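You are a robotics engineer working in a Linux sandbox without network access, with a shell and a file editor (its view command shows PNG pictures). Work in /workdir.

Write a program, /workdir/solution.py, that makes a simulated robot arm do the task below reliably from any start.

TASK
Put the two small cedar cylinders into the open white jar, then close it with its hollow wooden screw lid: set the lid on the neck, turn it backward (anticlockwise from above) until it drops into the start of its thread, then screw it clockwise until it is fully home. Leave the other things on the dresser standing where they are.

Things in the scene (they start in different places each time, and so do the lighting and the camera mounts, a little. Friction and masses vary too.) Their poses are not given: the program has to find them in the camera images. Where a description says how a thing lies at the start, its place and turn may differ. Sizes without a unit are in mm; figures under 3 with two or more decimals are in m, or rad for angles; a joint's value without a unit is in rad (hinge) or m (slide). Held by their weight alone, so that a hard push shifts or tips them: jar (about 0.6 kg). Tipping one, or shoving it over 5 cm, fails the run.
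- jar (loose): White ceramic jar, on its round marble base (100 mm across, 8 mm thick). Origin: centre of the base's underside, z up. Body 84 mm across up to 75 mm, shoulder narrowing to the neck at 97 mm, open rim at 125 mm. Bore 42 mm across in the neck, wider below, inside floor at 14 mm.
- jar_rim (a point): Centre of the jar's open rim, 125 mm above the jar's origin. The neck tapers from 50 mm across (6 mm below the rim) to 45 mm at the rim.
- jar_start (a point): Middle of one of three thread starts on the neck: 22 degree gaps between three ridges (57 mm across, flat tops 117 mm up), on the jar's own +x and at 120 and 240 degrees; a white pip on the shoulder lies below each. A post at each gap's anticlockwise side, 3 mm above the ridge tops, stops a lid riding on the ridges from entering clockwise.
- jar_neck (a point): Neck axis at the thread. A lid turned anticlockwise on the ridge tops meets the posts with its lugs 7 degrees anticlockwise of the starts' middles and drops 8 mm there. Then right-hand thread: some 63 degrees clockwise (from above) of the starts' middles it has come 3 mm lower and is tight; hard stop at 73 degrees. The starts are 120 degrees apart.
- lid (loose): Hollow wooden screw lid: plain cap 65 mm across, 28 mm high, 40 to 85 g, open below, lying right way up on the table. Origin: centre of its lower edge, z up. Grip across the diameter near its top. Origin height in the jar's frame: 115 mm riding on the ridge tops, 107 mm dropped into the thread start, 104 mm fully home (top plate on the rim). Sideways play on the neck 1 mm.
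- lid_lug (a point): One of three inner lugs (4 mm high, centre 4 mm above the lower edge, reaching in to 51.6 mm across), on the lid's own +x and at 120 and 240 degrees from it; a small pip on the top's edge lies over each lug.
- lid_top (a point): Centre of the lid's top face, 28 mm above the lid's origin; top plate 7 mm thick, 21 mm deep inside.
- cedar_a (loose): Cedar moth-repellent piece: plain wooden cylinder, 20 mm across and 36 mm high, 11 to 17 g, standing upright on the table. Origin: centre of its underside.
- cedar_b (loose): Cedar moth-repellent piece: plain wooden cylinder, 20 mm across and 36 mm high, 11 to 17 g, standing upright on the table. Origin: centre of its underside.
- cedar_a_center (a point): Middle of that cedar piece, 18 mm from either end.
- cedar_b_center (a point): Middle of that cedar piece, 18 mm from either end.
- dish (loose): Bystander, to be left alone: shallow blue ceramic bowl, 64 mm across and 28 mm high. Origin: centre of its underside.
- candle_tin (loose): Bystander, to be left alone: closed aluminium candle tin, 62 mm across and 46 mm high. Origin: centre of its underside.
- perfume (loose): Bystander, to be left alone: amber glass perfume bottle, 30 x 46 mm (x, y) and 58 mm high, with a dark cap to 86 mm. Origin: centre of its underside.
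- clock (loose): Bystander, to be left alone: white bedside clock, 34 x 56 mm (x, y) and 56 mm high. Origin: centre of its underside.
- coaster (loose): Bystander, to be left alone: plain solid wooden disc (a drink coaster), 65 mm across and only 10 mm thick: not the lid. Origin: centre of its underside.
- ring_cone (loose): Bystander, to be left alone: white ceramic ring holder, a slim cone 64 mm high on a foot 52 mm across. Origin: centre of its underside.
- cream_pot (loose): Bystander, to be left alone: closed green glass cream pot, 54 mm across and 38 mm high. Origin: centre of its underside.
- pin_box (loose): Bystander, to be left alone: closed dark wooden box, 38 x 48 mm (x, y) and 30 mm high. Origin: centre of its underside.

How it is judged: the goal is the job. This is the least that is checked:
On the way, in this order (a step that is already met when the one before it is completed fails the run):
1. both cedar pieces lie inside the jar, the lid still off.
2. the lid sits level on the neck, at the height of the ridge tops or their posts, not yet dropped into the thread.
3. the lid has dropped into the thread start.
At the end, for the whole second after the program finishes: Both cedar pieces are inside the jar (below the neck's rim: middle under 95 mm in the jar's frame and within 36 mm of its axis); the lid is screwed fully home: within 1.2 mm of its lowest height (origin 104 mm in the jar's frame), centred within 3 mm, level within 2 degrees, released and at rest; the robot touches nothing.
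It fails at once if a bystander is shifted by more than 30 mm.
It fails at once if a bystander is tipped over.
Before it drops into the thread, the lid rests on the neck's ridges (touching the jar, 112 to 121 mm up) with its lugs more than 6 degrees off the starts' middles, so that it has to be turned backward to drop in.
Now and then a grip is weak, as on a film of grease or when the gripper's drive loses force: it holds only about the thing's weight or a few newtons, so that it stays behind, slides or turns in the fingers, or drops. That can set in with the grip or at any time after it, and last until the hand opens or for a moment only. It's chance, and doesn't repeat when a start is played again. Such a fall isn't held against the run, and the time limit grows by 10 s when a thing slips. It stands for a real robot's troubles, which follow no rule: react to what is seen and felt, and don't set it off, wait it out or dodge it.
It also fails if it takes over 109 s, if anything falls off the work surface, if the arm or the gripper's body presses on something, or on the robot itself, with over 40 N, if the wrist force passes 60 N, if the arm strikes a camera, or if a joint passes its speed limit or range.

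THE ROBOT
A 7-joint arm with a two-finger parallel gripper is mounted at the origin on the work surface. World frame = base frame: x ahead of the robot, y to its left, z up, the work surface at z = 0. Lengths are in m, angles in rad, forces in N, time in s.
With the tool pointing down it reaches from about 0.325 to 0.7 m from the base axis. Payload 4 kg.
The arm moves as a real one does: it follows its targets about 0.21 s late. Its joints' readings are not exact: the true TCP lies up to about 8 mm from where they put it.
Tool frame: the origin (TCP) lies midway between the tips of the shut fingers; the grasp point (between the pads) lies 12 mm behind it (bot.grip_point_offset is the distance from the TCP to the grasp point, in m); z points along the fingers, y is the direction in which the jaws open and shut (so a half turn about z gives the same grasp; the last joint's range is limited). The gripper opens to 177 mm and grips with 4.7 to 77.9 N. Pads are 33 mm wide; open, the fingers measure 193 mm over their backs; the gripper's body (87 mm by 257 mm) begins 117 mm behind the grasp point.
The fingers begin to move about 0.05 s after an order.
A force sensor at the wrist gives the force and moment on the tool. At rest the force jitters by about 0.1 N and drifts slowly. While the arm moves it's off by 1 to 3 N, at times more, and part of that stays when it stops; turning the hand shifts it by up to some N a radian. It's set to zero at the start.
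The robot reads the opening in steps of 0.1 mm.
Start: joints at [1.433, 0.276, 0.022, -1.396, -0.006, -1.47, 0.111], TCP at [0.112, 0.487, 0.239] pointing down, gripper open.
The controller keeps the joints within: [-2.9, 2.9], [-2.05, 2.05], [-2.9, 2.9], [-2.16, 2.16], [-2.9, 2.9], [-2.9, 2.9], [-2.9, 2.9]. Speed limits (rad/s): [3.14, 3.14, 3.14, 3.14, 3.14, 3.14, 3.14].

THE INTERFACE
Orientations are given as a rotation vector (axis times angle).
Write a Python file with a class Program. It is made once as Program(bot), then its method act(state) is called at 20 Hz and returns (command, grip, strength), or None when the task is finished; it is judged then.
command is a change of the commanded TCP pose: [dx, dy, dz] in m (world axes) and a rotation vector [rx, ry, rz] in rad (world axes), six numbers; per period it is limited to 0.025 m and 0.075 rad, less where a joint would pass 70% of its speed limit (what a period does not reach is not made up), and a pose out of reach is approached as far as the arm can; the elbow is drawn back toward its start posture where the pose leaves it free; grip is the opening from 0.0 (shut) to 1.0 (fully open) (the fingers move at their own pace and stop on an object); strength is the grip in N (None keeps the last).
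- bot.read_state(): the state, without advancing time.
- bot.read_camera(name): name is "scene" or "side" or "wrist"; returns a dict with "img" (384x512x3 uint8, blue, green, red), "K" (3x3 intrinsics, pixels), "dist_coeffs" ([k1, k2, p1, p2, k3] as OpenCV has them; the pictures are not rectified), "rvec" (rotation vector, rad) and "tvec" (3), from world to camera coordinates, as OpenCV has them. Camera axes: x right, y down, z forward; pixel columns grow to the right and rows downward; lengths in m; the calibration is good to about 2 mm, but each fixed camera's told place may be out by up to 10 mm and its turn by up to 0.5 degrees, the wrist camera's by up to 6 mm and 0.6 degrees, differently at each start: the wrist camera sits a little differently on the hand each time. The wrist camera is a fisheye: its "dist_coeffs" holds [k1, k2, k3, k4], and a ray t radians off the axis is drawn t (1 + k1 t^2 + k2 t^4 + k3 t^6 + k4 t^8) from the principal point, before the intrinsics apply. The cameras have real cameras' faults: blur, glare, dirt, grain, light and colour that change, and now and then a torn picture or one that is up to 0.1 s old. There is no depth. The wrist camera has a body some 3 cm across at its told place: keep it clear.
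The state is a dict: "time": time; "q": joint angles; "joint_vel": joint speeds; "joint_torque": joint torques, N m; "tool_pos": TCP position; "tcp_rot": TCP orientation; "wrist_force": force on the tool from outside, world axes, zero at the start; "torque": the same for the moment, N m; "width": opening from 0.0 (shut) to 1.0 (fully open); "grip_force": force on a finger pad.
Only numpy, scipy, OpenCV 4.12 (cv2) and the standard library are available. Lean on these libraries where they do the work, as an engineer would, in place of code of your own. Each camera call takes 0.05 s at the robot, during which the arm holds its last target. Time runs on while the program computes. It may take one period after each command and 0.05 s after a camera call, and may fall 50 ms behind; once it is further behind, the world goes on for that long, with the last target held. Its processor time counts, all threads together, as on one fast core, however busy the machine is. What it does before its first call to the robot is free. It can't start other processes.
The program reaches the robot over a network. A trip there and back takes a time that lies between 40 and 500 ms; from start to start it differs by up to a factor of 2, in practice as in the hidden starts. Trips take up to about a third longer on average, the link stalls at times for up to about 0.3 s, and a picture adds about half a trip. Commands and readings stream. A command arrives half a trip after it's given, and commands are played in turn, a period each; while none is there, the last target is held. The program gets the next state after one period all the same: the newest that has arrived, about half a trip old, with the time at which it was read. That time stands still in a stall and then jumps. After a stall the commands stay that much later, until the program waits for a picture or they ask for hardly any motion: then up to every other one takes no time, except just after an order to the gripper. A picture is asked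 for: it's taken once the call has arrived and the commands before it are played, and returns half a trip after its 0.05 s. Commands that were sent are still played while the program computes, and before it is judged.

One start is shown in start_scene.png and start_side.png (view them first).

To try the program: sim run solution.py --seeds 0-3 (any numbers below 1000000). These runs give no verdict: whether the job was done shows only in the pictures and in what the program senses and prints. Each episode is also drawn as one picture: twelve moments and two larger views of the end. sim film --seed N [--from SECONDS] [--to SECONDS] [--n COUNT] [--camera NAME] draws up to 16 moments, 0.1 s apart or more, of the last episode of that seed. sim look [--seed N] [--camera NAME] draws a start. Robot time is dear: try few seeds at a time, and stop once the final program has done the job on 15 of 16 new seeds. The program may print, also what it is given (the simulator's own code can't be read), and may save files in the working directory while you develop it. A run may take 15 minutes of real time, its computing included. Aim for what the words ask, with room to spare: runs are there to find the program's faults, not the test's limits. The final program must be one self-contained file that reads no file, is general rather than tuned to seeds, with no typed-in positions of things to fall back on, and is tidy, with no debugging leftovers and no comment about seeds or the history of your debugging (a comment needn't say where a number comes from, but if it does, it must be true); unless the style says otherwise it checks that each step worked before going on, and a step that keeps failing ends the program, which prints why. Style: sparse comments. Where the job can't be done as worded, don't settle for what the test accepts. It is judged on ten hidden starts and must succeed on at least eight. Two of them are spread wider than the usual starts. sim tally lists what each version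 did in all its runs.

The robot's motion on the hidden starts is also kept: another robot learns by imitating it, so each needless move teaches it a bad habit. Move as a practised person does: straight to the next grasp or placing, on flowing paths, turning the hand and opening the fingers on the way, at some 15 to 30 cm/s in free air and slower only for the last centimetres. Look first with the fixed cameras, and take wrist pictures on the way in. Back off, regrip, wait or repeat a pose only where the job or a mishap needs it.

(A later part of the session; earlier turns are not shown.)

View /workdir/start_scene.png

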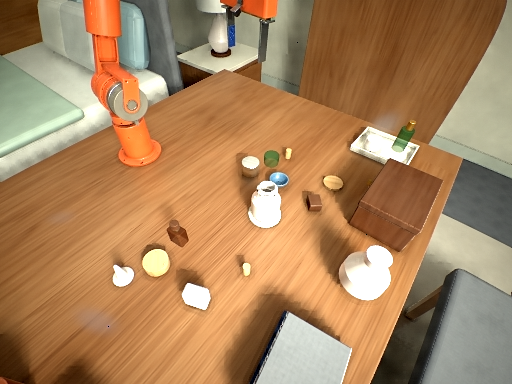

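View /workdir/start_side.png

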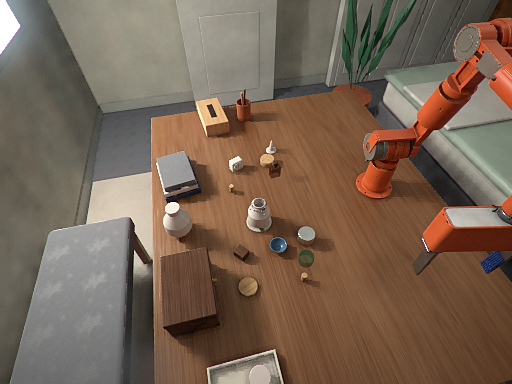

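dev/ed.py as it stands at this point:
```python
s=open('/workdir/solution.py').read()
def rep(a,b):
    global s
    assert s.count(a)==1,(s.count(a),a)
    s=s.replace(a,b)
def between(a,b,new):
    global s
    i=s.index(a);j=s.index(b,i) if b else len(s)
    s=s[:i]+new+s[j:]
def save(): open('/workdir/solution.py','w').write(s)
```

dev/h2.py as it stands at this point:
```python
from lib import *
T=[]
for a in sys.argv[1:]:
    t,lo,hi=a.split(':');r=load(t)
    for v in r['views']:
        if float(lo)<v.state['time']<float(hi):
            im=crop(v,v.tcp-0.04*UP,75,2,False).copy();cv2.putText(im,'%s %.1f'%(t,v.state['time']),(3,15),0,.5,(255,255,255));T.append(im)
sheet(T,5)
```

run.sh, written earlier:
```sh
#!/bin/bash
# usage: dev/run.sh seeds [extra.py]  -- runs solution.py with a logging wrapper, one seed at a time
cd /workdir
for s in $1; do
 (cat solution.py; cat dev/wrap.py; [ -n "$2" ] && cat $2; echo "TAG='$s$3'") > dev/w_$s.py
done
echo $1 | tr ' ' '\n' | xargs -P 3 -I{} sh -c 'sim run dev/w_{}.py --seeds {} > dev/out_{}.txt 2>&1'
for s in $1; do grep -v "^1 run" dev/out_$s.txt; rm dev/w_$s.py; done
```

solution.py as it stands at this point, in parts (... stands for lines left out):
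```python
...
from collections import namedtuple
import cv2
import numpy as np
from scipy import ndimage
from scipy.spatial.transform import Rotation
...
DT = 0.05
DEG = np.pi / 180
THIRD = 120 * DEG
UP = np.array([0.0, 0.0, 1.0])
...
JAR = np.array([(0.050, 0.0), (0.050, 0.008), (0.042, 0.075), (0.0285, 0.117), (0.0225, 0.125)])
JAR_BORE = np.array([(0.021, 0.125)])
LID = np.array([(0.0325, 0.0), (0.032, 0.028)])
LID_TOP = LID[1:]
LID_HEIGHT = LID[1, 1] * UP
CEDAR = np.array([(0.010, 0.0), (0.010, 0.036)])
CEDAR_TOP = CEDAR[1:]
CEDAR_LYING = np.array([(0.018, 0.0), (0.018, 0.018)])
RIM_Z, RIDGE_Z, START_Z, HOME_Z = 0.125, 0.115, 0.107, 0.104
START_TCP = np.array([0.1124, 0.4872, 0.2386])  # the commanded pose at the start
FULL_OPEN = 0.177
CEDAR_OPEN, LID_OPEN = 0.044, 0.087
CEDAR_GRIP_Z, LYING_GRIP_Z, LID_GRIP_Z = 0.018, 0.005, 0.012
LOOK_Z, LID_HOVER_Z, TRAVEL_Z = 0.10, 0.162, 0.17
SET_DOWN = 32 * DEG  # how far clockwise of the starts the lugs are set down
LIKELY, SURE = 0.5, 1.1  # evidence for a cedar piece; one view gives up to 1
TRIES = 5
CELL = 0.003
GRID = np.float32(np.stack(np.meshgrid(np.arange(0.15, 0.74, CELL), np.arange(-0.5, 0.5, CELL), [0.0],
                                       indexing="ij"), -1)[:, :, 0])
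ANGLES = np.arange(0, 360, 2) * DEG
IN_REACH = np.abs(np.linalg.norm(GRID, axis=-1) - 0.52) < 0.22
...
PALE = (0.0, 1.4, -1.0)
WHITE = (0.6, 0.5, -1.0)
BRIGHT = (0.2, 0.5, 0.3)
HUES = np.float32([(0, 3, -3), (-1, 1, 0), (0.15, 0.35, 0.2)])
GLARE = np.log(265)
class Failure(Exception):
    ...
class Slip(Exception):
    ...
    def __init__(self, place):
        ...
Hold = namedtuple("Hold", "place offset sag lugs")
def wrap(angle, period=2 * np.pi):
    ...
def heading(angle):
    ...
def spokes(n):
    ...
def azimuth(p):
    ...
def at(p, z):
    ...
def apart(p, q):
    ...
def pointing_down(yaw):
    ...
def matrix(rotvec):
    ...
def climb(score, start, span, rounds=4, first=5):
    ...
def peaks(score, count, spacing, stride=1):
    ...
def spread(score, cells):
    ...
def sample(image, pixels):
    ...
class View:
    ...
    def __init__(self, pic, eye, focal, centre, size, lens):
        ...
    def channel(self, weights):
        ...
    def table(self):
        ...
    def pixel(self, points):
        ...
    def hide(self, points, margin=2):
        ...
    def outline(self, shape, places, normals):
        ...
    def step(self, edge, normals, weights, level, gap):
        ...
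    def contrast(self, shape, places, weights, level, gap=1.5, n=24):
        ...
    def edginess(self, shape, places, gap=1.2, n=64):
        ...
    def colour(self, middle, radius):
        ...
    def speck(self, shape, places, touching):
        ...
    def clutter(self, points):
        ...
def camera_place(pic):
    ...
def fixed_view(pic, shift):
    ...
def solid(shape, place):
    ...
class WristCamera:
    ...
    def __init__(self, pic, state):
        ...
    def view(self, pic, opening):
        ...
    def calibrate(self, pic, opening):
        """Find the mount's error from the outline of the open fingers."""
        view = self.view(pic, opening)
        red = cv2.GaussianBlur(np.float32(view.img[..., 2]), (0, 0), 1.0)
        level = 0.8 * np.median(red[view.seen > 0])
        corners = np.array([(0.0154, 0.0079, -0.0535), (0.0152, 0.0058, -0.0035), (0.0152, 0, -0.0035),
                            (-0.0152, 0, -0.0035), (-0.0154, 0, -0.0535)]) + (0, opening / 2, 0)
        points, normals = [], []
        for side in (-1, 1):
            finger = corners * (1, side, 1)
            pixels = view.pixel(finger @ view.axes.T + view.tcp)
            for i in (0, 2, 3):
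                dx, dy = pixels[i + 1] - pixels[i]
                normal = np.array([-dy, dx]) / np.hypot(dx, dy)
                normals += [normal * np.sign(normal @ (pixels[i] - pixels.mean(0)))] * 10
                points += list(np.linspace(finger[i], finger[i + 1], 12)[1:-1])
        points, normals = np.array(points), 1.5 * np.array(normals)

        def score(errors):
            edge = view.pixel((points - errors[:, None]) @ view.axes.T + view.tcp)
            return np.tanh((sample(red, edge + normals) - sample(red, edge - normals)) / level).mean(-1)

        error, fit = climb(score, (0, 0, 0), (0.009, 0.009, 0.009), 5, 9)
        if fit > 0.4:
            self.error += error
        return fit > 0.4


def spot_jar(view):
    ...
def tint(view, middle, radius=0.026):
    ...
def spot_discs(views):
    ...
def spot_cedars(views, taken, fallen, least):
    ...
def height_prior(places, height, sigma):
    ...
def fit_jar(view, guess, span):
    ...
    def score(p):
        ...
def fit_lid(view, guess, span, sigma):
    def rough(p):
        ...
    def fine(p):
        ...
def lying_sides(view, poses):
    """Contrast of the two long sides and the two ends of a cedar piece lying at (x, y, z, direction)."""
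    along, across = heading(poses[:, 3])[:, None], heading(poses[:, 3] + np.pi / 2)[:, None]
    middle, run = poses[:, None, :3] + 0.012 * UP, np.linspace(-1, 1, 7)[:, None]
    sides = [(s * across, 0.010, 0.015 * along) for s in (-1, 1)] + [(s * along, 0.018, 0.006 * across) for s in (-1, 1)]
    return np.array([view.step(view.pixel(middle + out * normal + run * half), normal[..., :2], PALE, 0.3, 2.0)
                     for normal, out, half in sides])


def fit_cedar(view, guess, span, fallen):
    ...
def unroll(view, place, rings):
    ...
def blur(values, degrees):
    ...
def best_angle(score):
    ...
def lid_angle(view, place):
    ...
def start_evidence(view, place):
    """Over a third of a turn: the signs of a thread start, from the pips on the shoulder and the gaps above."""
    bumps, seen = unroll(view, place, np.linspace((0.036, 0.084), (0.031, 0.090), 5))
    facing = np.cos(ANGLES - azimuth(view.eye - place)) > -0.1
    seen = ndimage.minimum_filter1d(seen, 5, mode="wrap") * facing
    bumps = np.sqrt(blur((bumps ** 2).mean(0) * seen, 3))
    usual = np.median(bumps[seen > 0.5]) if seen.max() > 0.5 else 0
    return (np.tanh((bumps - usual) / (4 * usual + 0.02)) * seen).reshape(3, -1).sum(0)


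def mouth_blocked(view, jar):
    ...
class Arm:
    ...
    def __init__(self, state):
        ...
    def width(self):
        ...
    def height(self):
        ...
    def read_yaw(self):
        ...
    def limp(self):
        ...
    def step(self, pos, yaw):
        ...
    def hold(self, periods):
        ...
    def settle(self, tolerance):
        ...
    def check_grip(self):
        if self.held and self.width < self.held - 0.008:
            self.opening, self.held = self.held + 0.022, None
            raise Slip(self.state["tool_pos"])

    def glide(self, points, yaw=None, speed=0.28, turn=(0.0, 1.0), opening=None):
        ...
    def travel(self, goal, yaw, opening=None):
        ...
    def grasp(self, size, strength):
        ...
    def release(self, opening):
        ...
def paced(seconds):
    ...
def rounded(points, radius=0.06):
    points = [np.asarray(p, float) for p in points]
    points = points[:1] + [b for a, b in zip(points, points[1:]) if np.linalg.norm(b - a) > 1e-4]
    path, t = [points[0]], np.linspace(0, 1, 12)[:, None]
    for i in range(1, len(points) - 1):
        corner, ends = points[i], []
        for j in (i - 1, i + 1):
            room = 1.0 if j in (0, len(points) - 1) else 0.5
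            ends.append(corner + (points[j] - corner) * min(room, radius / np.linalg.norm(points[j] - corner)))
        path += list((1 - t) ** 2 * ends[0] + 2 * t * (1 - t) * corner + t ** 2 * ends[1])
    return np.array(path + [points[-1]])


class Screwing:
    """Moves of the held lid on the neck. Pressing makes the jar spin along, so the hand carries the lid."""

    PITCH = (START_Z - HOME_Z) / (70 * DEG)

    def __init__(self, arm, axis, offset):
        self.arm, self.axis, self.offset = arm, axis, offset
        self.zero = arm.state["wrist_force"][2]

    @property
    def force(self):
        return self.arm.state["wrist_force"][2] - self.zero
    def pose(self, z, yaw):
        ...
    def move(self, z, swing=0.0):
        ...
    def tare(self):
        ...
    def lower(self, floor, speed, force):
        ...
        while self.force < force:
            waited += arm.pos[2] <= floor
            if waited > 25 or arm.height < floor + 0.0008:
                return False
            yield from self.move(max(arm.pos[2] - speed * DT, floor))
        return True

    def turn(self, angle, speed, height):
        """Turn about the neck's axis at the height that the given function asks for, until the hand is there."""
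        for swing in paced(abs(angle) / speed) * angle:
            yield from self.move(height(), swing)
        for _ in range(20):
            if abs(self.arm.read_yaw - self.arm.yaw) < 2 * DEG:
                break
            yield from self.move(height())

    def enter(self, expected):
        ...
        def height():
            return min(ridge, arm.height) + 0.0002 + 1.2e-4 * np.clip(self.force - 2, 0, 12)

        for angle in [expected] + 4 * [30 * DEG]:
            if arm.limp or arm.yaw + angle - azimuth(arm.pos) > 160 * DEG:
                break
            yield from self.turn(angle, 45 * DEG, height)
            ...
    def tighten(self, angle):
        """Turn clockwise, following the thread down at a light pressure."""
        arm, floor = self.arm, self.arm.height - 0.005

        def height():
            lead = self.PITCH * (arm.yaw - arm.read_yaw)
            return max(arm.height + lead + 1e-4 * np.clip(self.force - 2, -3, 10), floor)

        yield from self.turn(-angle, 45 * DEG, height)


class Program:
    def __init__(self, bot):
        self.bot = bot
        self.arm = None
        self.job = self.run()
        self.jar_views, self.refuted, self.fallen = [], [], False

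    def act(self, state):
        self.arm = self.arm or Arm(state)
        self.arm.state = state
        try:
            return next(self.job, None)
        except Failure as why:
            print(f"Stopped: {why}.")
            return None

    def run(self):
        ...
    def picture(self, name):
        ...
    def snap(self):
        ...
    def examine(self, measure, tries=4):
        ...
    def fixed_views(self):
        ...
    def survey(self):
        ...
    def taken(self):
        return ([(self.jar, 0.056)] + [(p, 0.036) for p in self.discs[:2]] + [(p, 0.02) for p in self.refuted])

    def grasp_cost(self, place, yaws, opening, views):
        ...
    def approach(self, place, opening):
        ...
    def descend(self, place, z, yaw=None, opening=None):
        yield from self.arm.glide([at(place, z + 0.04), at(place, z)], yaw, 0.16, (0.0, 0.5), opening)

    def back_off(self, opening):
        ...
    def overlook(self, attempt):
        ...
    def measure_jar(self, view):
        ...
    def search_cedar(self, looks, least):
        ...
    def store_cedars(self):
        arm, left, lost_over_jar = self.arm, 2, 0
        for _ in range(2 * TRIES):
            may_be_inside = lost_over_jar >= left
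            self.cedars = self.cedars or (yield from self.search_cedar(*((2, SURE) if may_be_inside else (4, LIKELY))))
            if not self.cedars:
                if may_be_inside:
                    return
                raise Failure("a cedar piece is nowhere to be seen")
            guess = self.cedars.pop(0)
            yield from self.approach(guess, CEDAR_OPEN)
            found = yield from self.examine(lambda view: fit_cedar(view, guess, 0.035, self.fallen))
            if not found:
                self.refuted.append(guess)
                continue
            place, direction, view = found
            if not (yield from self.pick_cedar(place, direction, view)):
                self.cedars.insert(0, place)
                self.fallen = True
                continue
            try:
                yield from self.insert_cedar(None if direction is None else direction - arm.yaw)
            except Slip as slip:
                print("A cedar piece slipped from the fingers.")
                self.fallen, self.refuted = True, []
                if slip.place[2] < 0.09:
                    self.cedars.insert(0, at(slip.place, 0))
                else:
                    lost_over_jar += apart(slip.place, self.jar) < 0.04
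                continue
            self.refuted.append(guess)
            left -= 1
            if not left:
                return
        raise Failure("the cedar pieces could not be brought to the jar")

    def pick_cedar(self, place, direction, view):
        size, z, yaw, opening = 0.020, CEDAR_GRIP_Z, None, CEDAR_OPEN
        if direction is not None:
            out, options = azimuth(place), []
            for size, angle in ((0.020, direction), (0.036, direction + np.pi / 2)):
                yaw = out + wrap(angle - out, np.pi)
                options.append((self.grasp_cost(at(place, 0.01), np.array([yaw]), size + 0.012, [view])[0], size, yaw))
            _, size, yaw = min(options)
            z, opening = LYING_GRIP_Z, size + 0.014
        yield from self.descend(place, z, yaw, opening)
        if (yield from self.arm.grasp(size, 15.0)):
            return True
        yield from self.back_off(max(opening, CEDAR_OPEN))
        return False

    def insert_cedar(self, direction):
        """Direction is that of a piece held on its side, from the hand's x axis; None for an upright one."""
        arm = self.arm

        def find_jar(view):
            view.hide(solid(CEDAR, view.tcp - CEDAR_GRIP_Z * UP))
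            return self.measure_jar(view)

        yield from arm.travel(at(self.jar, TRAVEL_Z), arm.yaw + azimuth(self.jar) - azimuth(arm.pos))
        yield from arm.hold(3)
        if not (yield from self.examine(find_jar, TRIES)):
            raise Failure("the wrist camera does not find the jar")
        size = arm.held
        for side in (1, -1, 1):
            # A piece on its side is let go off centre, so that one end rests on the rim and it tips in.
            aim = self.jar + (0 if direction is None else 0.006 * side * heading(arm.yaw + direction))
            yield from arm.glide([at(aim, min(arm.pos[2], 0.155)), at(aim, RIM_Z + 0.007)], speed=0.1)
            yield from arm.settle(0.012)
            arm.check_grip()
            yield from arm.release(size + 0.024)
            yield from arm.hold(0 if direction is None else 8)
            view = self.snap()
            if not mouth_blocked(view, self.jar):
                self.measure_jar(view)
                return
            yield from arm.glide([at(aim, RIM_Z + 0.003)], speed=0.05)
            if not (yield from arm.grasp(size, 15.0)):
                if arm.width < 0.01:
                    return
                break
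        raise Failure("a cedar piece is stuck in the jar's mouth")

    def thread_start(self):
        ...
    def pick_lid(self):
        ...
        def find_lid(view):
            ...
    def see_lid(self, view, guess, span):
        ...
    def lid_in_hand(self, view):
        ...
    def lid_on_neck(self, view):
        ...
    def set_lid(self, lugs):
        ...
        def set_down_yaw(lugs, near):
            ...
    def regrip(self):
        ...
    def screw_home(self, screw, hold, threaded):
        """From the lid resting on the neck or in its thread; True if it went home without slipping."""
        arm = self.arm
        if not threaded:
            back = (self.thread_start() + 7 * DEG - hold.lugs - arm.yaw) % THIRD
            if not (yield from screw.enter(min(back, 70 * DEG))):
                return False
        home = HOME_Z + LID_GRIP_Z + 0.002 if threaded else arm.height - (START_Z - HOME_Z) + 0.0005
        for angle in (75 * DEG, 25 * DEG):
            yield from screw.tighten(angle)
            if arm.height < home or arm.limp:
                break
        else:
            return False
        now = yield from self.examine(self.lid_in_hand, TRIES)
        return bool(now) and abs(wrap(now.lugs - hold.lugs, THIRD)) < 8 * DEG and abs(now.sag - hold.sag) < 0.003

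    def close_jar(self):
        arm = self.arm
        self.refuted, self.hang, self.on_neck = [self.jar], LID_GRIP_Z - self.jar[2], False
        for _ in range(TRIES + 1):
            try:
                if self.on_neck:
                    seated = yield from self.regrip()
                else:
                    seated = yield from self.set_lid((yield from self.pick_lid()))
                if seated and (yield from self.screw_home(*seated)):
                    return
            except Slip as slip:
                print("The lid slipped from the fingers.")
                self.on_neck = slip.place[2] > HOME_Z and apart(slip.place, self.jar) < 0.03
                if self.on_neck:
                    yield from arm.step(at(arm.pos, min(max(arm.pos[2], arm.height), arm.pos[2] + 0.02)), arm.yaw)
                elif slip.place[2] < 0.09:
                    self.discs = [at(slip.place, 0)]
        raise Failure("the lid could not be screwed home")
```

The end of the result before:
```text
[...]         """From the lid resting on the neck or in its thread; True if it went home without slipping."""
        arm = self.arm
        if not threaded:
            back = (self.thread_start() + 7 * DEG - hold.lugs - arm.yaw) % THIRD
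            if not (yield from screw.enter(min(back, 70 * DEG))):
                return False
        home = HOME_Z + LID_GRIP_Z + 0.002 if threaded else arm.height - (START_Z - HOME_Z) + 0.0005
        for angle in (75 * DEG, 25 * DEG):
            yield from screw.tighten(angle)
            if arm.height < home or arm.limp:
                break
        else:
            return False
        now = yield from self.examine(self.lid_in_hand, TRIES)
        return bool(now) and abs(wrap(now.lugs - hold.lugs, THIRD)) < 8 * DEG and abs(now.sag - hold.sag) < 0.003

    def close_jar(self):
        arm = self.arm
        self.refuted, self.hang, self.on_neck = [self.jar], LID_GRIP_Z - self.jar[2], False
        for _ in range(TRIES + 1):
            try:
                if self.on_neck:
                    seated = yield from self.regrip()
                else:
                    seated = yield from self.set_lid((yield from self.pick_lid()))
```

```bash
cd /workdir/dev; python3 - <<'E'
from ed import *
rep('''        if self.held and self.width < self.held - 0.008:
''','''        """Raise Slip if the thing is gone, or if the grip goes limp while it can still be left on the table."""
        if self.held and (self.width < self.held - 0.008 or self.limp and self.pos[2] < 0.055):
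''')
rep("from the pips on the shoulder and the gaps above.","from the pips on the shoulder.")
rep('''        if fit > 0.4:
            self.error += error
        return fit > 0.4''','''        if fit > 0.35:
            self.error += error
        return fit > 0.35''')
rep("0.16, (0.0, 0.5), opening)","0.16, (0.0, 0.35), opening)")
rep('''            if not (yield from self.pick_cedar(place, direction, view)):
                self.cedars.insert(0, place)
                self.fallen = True
                continue
            try:
                yield from self.insert_cedar(None if direction is None else direction - arm.yaw)
''','''            if not (yield from self.pick_cedar(place, direction, view)):
                self.cedars.insert(0, place)
                self.fallen = True
                continue
            try:
                offset = (place - arm.pos) @ heading(arm.yaw)
                yield from self.insert_cedar(offset, None if direction is None else direction - arm.yaw)
''')
rep("place, direction, view = found\n            if not (yield from self.pick_cedar(place, direction, view)):","place, direction, view = found\n            if not (yield from self.pick_cedar(place, direction, view)):")
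between('    def pick_cedar','        if (yield from self.arm.grasp(size, 15.0))','''    def lying_grasp(self, place, direction, view):
        """The least crowded grasp of a piece on its side, across it or by its ends: place, yaw and size."""
        out, options = azimuth(place), []
        for size, angle in ((0.020, direction), (0.036, direction + np.pi / 2)):
            yaw = out + wrap(angle - out, np.pi)
            for shift in (0.0, -0.008, 0.008):
                spot = at(place + shift * heading(yaw), 0.01)
                cost = self.grasp_cost(spot, np.array([yaw]), size + 0.012, [view])[0] + 30 * abs(shift)
                options.append((cost, spot, yaw, size))
        return min(options, key=lambda option: option[0])[1:]

    def pick_cedar(self, place, direction, view):
        size, z, yaw, opening = 0.020, CEDAR_GRIP_Z, None, CEDAR_OPEN
        if direction is not None:
            place, yaw, size = self.lying_grasp(place, direction, view)
            z, opening = LYING_GRIP_Z, size + 0.014
        yield from self.descend(place, z, yaw, opening)
''')
rep('''    def insert_cedar(self, direction):
        """Direction is that of a piece held on its side, from the hand's x axis; None for an upright one."""''','''    def insert_cedar(self, offset, direction):
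        """The piece's offset is along the hand's x axis, and its direction from that axis (None if upright)."""''')
rep('''            aim = self.jar + (0 if direction is None else 0.006 * side * heading(arm.yaw + direction))
''','''            aim = self.jar - offset * heading(arm.yaw)
            if direction is not None:
                aim += 0.006 * side * heading(arm.yaw + direction)
''')
rep('''        self.jar_views, self.refuted, self.fallen = [], [], False
''','''        self.wrist = self.views = self.shifts = self.jar = None
        self.jar_views = []  # wrist views of the open jar, each with the place found in it
        self.cedars, self.discs, self.refuted = [], [], []  # places to try, and places not to try again
        self.fallen = self.on_neck = False
        self.lid_spot = self.lid_yaw = None  # where and how the lid was taken
        self.hang = None  # how far below the TCP the wrist camera sees a well held lid's lower edge
''')
rep("self.refuted, self.hang, self.on_neck = [self.jar], LID_GRIP_Z - self.jar[2], False","self.refuted, self.hang = [self.jar], LID_GRIP_Z - self.jar[2]")
rep("        return ([(self.jar, 0.056)] + [(p, 0.036) for p in self.discs[:2]] + [(p, 0.02) for p in self.refuted])","        return [(self.jar, 0.056)] + [(p, 0.036) for p in self.discs[:2]] + [(p, 0.02) for p in self.refuted]")
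rep('''        arm = self.arm
        if not threaded:
''','''        arm, top = self.arm, self.arm.height
        if not threaded:
''')
rep('''        return bool(now) and abs(wrap(now.lugs - hold.lugs, THIRD)) < 8 * DEG and abs(now.sag - hold.sag) < 0.003
''','''        if not now or abs(wrap(now.lugs - hold.lugs, THIRD)) > 8 * DEG or abs(now.sag - hold.sag) > 0.003:
            return False
        print(f"The lid is home, {1000 * (top - arm.height):.1f} mm below where this grip began to turn it.")
        return True
''')
rep('''        arm = self.arm
        yield from arm.release(LID_OPEN)
        yield from arm.glide([at(self.jar, LID_HOVER_Z)]''','''        arm = self.arm
        print("Taking a new grip of the lid.")
        yield from arm.release(LID_OPEN)
        yield from arm.glide([at(self.jar, LID_HOVER_Z)]''')
rep("    def turn(self, angle, speed, height):","    def turn(self, angle, height):")
rep("paced(abs(angle) / speed)","paced(abs(angle) / self.SPEED)")
rep("self.turn(angle, 45 * DEG, height)","self.turn(angle, height)")
rep("self.turn(-angle, 45 * DEG, height)","self.turn(-angle, height)")
rep("(70 * DEG)\n\n    def __init__","(70 * DEG)\n    SPEED = 45 * DEG\n\n    def __init__")
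rep("Pressing makes the jar spin along, so the hand carries the lid.","They press lightly, or the jar would spin along.")
rep('''            self.cedars = self.cedars or (yield from self.search_cedar(*((2, SURE) if may_be_inside else (4, LIKELY))))
''','''            looks, least = (2, SURE) if may_be_inside else (4, LIKELY)
            self.cedars = self.cedars or (yield from self.search_cedar(looks, least))
''')
rep('''    sides = [(s * across, 0.010, 0.015 * along) for s in (-1, 1)] + [(s * along, 0.018, 0.006 * across) for s in (-1, 1)]
''','''    sides = [(s * across, 0.010, 0.015 * along) for s in (-1, 1)]
    sides += [(s * along, 0.018, 0.006 * across) for s in (-1, 1)]
''')
save()
E
cd ..; awk 'length>120' solution.py; cat >> dev/inject.py <<'E'
E
cat > dev/wrong.py <<'E'
_ts = _P.thread_start
_P.thread_start = lambda s: _ts(s) + {'x': 32, 'y': -45}[TAG[-1]] * DEG
E
(dev/run.sh "111g 113a 114i" dev/inject.py;  dev/run.sh "115x 116y" dev/wrong.py) | grep -v "fit_jar\|lid_angle\|fit_lid"
```

```text
seed 111: ran (78.31 s, 4.9 s of it while the program computed)
 peaks : {'wrist_N': 10.15, 'joint_speed': 0.37}
 printed:
 3.8 fit_cedar (([446.7, 205.2, 0. ]), ([-0.3, 0.3]), None)
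 5.4 grasp (True, 19.5, 15.0)
 INJECT 7.35 [ 0.499 -0.128 0.17 ]
 A cedar piece slipped from the fingers.
 11.0 fit_cedar (([524.4, 233.7, 0. ]), ([-6.6, 1.8]), None)
 12.4 grasp (True, 19.5, 15.0)
 18.4 search_cedar [([ 0.37200001, -0.5 , 0. ])]
 21.4 fit_cedar None
 21.9 fit_cedar None
 22.4 fit_cedar None
 22.9 fit_cedar None
 28.0 search_cedar [([ 0.447 , -0.28400001, 0. ])]
 30.4 fit_cedar None
 30.8 fit_cedar None
 31.3 fit_cedar None
 31.8 fit_cedar None
 37.0 search_cedar [([ 0.56699997, -0.083 , 0. ])]
 40.4 fit_cedar None
 40.9 fit_cedar None
 41.4 fit_cedar None
 41.8 fit_cedar None
 43.8 search_cedar [([ 0.47999999, -0.46399999, 0. ])]
 47.7 fit_cedar None
 48.2 fit_cedar None
 48.6 fit_cedar None
 49.1 fit_cedar None
 51.2 search_cedar [([ 0.465 , -0.27500001, 0. ])]
 53.2 fit_cedar None
 53.6 fit_cedar None
 54.1 fit_cedar None
 54.6 fit_cedar None
 59.5 search_cedar [([0.59399998, 0.235 , 0. ])]
 62.7 fit_cedar None
 63.2 fit_cedar None
 63.6 fit_cedar None
 64.1 fit_cedar None
 66.2 search_cedar [([ 0.447, -0.368, 0. ])]
 69.9 fit_cedar None
 70.3 fit_cedar None
 70.8 fit_cedar None
 71.3 fit_cedar None
 73.4 search_cedar [([ 0.414, -0.233, 0. ])]
 75.3 fit_cedar None
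 75.8 fit_cedar None
 76.2 fit_cedar None
 76.7 fit_cedar None
 Stopped: the cedar pieces could not be brought to the jar.
seed 111 drawn, picture: /workdir/pics/film_50_111.png
seed 113: ran (42.04 s, 1.02 s of it while the program computed)
 peaks : {'wrist_N': 14.17, 'joint_speed': 0.24}
 printed:
 4.2 fit_cedar (([497.7, 175.4, 0. ]), ([-0.2, 3.4]), None)
 5.7 grasp (True, 19.5, 15.0)
 INJECT 6.5583 [0.529 0.1 0.17 ]
 A cedar piece slipped from the fingers.
 9.6 fit_cedar (([ 394. , -303.1, 0. ]), ([1. , 7.9]), None)
 11.1 grasp (True, 19.5, 15.0)
 17.1 search_cedar [([0.52200001, 0.097 , 0. ])]
 19.2 fit_cedar (([522.6, 107.3, 0. ]), ([ 0.6, 10.3]), None)
 20.7 grasp (True, 19.5, 15.0)
 28.0 grasp (True, 64.2, 20.0)
 28.0 pick_lid ('start', ([44. , 4.89]))
 33.4 lower (True, 128.0)
 33.7 lower (True, 127.7)
 36.2 lower (False, 120.6)
 36.4 lower (True, 120.2)
 36.4 enter (True, 39, 120.2)
 38.8 tighten 116.8
 The lid is home, 11.0 mm below where this grip began to turn it.
 39.3 screw_home True
seed 113 drawn, picture: /workdir/pics/film_48_113.png
seed 114: ran (45.55 s, 1.18 s of it while the program computed)
 peaks : {'wrist_N': 18.34, 'joint_speed': 0.38}
 printed:
 3.9 fit_cedar (([506.4, 88.1, 0. ]), ([-0.6, 0.1]), None)
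 5.3 grasp (True, 19.5, 15.0)
 INJECT 5.675 [0.506 0.088 0.093]
 A cedar piece slipped from the fingers.
 8.0 fit_cedar (([ 573. , -158.6, 0. ]), ([ 9. , -0.6]), None)
 9.3 grasp (True, 19.5, 15.0)
 14.0 search_cedar [([ 0.60000002, -0.053 , 0. ])]
 15.6 fit_cedar None
 16.0 fit_cedar None
 16.4 fit_cedar None
 16.8 fit_cedar None
 18.5 search_cedar [([0.477, 0.1 , 0. ])]
 20.6 fit_cedar (([475.6, 104.8, 0. ]), ([-1.4, 4.8]), -0.5726861608106395)
 25.1 grasp (True, 35.8, 15.0)
 32.7 grasp (True, 64.3, 20.0)
 32.7 pick_lid ('start', ([70. , 1.56]))
 37.6 lower (True, 128.1)
 37.9 lower (True, 127.8)
 40.4 lower (False, 120.7)
 40.4 lower (True, 120.3)
 40.4 enter (True, 39, 120.3)
 42.7 tighten 116.8
 The lid is home, 11.1 mm below where this grip began to turn it.
 42.9 screw_home True
seed 114 drawn, picture: /workdir/pics/film_49_114.png
seed 115: ran (58.21 s, 0.38 s of it while the program computed)
 peaks : {'wrist_N': 17.29, 'joint_speed': 0.4}
 printed:
 3.5 fit_cedar (([446.6, 270.8, 0. ]), ([-9.4, 11.7]), None)
 4.9 grasp (True, 19.5, 15.0)
 10.3 fit_cedar (([645.3, 87.1, 0. ]), ([-5.8, 14.1]), None)
 11.7 grasp (True, 19.5, 15.0)
 18.3 grasp (True, 64.3, 20.0)
 18.3 pick_lid ('start', ([2. , 1.05]))
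 23.9 lower (False, 128.4)
 28.3 lower (True, 128.9)
 Taking a new grip of the lid.
 32.7 grasp (True, 64.3, 20.0)
 33.0 regrip True
 35.2 tighten 120.3
 36.3 tighten 120.3
 36.3 screw_home False
 Taking a new grip of the lid.
 41.2 grasp (False, 60.9, 19.3)
 41.2 regrip None
 Taking a new grip of the lid.
 44.3 grasp (True, 64.2, 20.0)
 44.5 regrip True
 46.8 tighten 121.4
 48.0 tighten 121.4
 48.0 screw_home False
 Taking a new grip of the lid.
 53.5 grasp (False, 60.9, 19.2)
 53.5 regrip None
 Taking a new grip of the lid.
 56.8 grasp (False, 60.1, 18.9)
 56.8 regrip None
 Stopped: the lid could not be screwed home.
seed 115 drawn, picture: /workdir/pics/film_52_115.png
seed 116: ran (33.02 s, 0.28 s of it while the program computed)
 peaks : {'wrist_N': 25.57, 'joint_speed': 0.48}
 printed:
 3.8 fit_cedar (([515.4, 219.1, 0. ]), ([-0.6, 2.1]), None)
 5.2 grasp (True, 19.5, 15.0)
 10.5 fit_cedar (([535.3, -64.4, 0. ]), ([4.2, 6.6]), None)
 11.9 grasp (True, 19.5, 15.0)
 18.5 grasp (True, 64.3, 20.0)
 18.5 pick_lid ('start', ([46. , 4.85]))
 23.2 lower (True, 127.2)
 25.4 lower (True, 126.4)
 27.6 lower (False, 120.2)
 27.7 lower (True, 119.3)
 27.7 enter (True, 39, 119.3)
 30.0 tighten 116.0
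 The lid is home, 11.4 mm below where this grip began to turn it.
 30.3 screw_home True
seed 116 drawn, picture: /workdir/pics/film_51_116.png
```

```bash
cd /workdir; sed "s/array//g; s/  */ /g" dev/out_115x.txt | sed -n 7,45p; python3 dev/h2.py 115x:16:46 111g:14:17; python3 - <<'E'
import pickle,numpy as np
np.set_printoptions(precision=1,suppress=True,linewidth=200)
S=pickle.load(open('dev/runs/r115x.pkl','rb'))['st']
for s in [s for s in S if 18<s['time']<30][::6]: print('%.2f'%s['time'],(s['cmd'][2]*1e3).round(1),(s['tool_pos'][2]*1e3).round(1),round(s['width']*177,1),round(s['grip_force'],1),s['wrist_force'],round(s['yaw']*57.3))
E
```

View /workdir/dev/o.png

```text
 8.6 fit_jar (([450.8, -18.9, 1.8]), 0.58)
 10.3 fit_cedar (([645.3, 87.1, 0. ]), ([-5.8, 14.1]), None)
 11.7 grasp (True, 19.5, 15.0)
 13.7 fit_jar (([450.9, -19.3, 0. ]), 1.08)
 15.0 fit_jar (([451.2, -19.1, 2.8]), 0.88)
 16.9 fit_lid (([ 554.8, -220.3, 1.1]), 0.89, ([-11.9, -8.6, 105.1]))
 16.9 fit_lid (([ 555. , -220.8, 2.3]), 0.89, ([-11.5, -8.4, 103.9]))
 16.9 lid_angle (54, 0.48)
 18.3 grasp (True, 64.3, 20.0)
 18.3 pick_lid ('start', ([2. , 1.05]))
 20.4 fit_lid (([451.7, -21.7, 148.2]), 0.78, ([-1.1, -0.3, 14.6]))
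 20.4 lid_angle (58, 0.46)
 23.9 lower (False, 128.4)
 28.3 lower (True, 128.9)
 Taking a new grip of the lid.
 31.2 fit_lid (([449.8, -19.2, 111.6]), 0.68, ([-1.1, -0.8, 49.3]))
 31.2 lid_angle (-23, 1.16)
 31.2 fit_jar (([451.6, -19.3, 0. ]), 0.7)
 32.7 grasp (True, 64.3, 20.0)
 33.0 fit_lid (([449.6, -19. , 112.2]), 0.79, ([-0.2, -0.2, 8.5]))
 33.0 lid_angle (-25, 1.29)
 33.0 regrip True
 35.2 tighten 120.3
 36.3 tighten 120.3
 36.3 screw_home False
 Taking a new grip of the lid.
 39.4 fit_lid (([474.1, -29.2, 119.6]), 0.69, ([23.6, 8.3, 41.4]))
 39.4 lid_angle (-23, 0.34)
 39.4 fit_jar (([436.1, -16.7, -0.8]), 0.22)
 41.2 grasp (False, 60.9, 19.3)
 41.2 regrip None
 Taking a new grip of the lid.
 42.7 fit_lid (([449. , -26.1, 112.6]), 0.66, ([-2.3, 8. , 48.7]))
 42.7 lid_angle (-5, 1.18)
 42.7 fit_jar (([450.9, -24.9, 0.2]), 0.64)
 44.3 grasp (True, 64.2, 20.0)
 44.5 fit_lid (([448.9, -26.1, 112.6]), 0.79, ([-0.2, -0.3, 9.2]))
 44.5 lid_angle (-5, 1.13)
 44.5 regrip True
18.01 12.0 19.8 87.0 0.0 [ 2.1  1.5 -0.1] -38
18.30 12.7 13.1 64.3 20.0 [2.4 2.7 5.2] -38
18.60 59.2 13.0 64.3 20.0 [ 0.8  3.9 13.4] -38
18.90 139.5 40.4 64.3 20.0 [ 1.6  1.6 -0.7] -40
19.20 170.0 114.6 64.3 20.0 [ 2.8 -0.5 -1.1] -45
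19.51 170.0 164.3 64.3 20.0 [ 2.   2.  -0.6] -50
19.80 166.1 169.3 64.3 20.0 [ 3.   1.4 -0.1] -52
20.10 162.0 167.4 64.3 20.0 [ 2.2  1.3 -0.3] -52
20.63 158.8 161.9 64.3 20.0 [ 2.8  1.2 -0.7] -52
20.93 148.0 160.3 64.3 20.0 [ 2.6  1.4 -0.6] -56
21.23 137.8 150.8 64.3 20.0 [ 3.   1.3 -0.9] -56
21.52 135.8 140.1 64.3 20.0 [ 3.1  0.9 -0.8] -56
21.83 135.2 136.1 64.3 20.0 [ 2.5  1.3 -0.7] -56
22.12 134.0 135.4 64.3 20.0 [ 2.5  1.1 -0.5] -56
22.43 132.8 134.2 64.3 20.0 [ 2.8  0.9 -0.7] -56
22.73 131.6 133.0 64.3 20.0 [ 2.9  1.  -0.7] -56
23.03 130.4 131.8 64.3 20.0 [ 2.8  1.1 -0.6] -56
23.32 129.2 130.7 64.3 20.0 [ 2.6  0.9 -0.8] -56
23.62 128.0 129.5 64.3 20.0 [ 2.6  1.1 -0.4] -56
23.93 128.2 128.2 64.3 20.0 [ 2.6  1.  -0.5] -56
24.23 135.3 127.8 64.3 20.0 [ 2.7  1.1 -0.5] -56
24.52 138.3 130.6 64.3 20.0 [ 2.6  1.6 -0.5] -56
24.83 138.1 137.2 64.3 20.0 [ 2.7  1.  -0.3] -62
25.13 137.4 138.4 64.3 20.0 [ 2.9  1.  -1. ] -82
25.43 136.6 139.6 64.3 20.0 [ 3.   0.5 -0. ] -88
25.73 136.0 138.9 64.3 20.0 [ 2.9  0.3 -0.5] -88
26.03 135.8 137.3 64.3 20.0 [ 3.2  0.3 -0.6] -88
26.33 134.8 136.1 64.3 20.0 [ 3.2  0.4 -0.6] -88
26.63 133.6 134.8 64.3 20.0 [ 2.9  0.5 -0.7] -88
26.93 132.4 133.6 64.3 20.0 [ 2.8  0.7 -0.8] -88
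27.23 131.2 132.5 64.3 20.0 [ 2.9  0.6 -0.6] -88
27.53 130.0 131.4 64.3 20.0 [ 3.3  0.4 -0.3] -88
27.83 128.8 130.4 64.3 20.0 [ 3.2  0.3 -0.6] -88
28.13 127.8 129.4 64.3 20.0 [ 2.7  0.4 -0.6] -88
28.43 127.8 128.7 64.3 20.0 [3.  0.4 2.9] -88
28.73 128.4 127.6 86.3 0.0 [3.1 0.6 0. ] -88
29.03 133.2 127.5 87.0 0.0 [3.3 0.7 0. ] -83
29.32 139.1 129.0 87.0 0.0 [ 2.7  0.5 -0.1] -67
29.63 144.9 134.9 87.0 0.0 [ 3.7  1.2 -0.4] -45
29.93 150.8 140.7 87.0 0.0 [ 3.   2.  -0.8] -24
```

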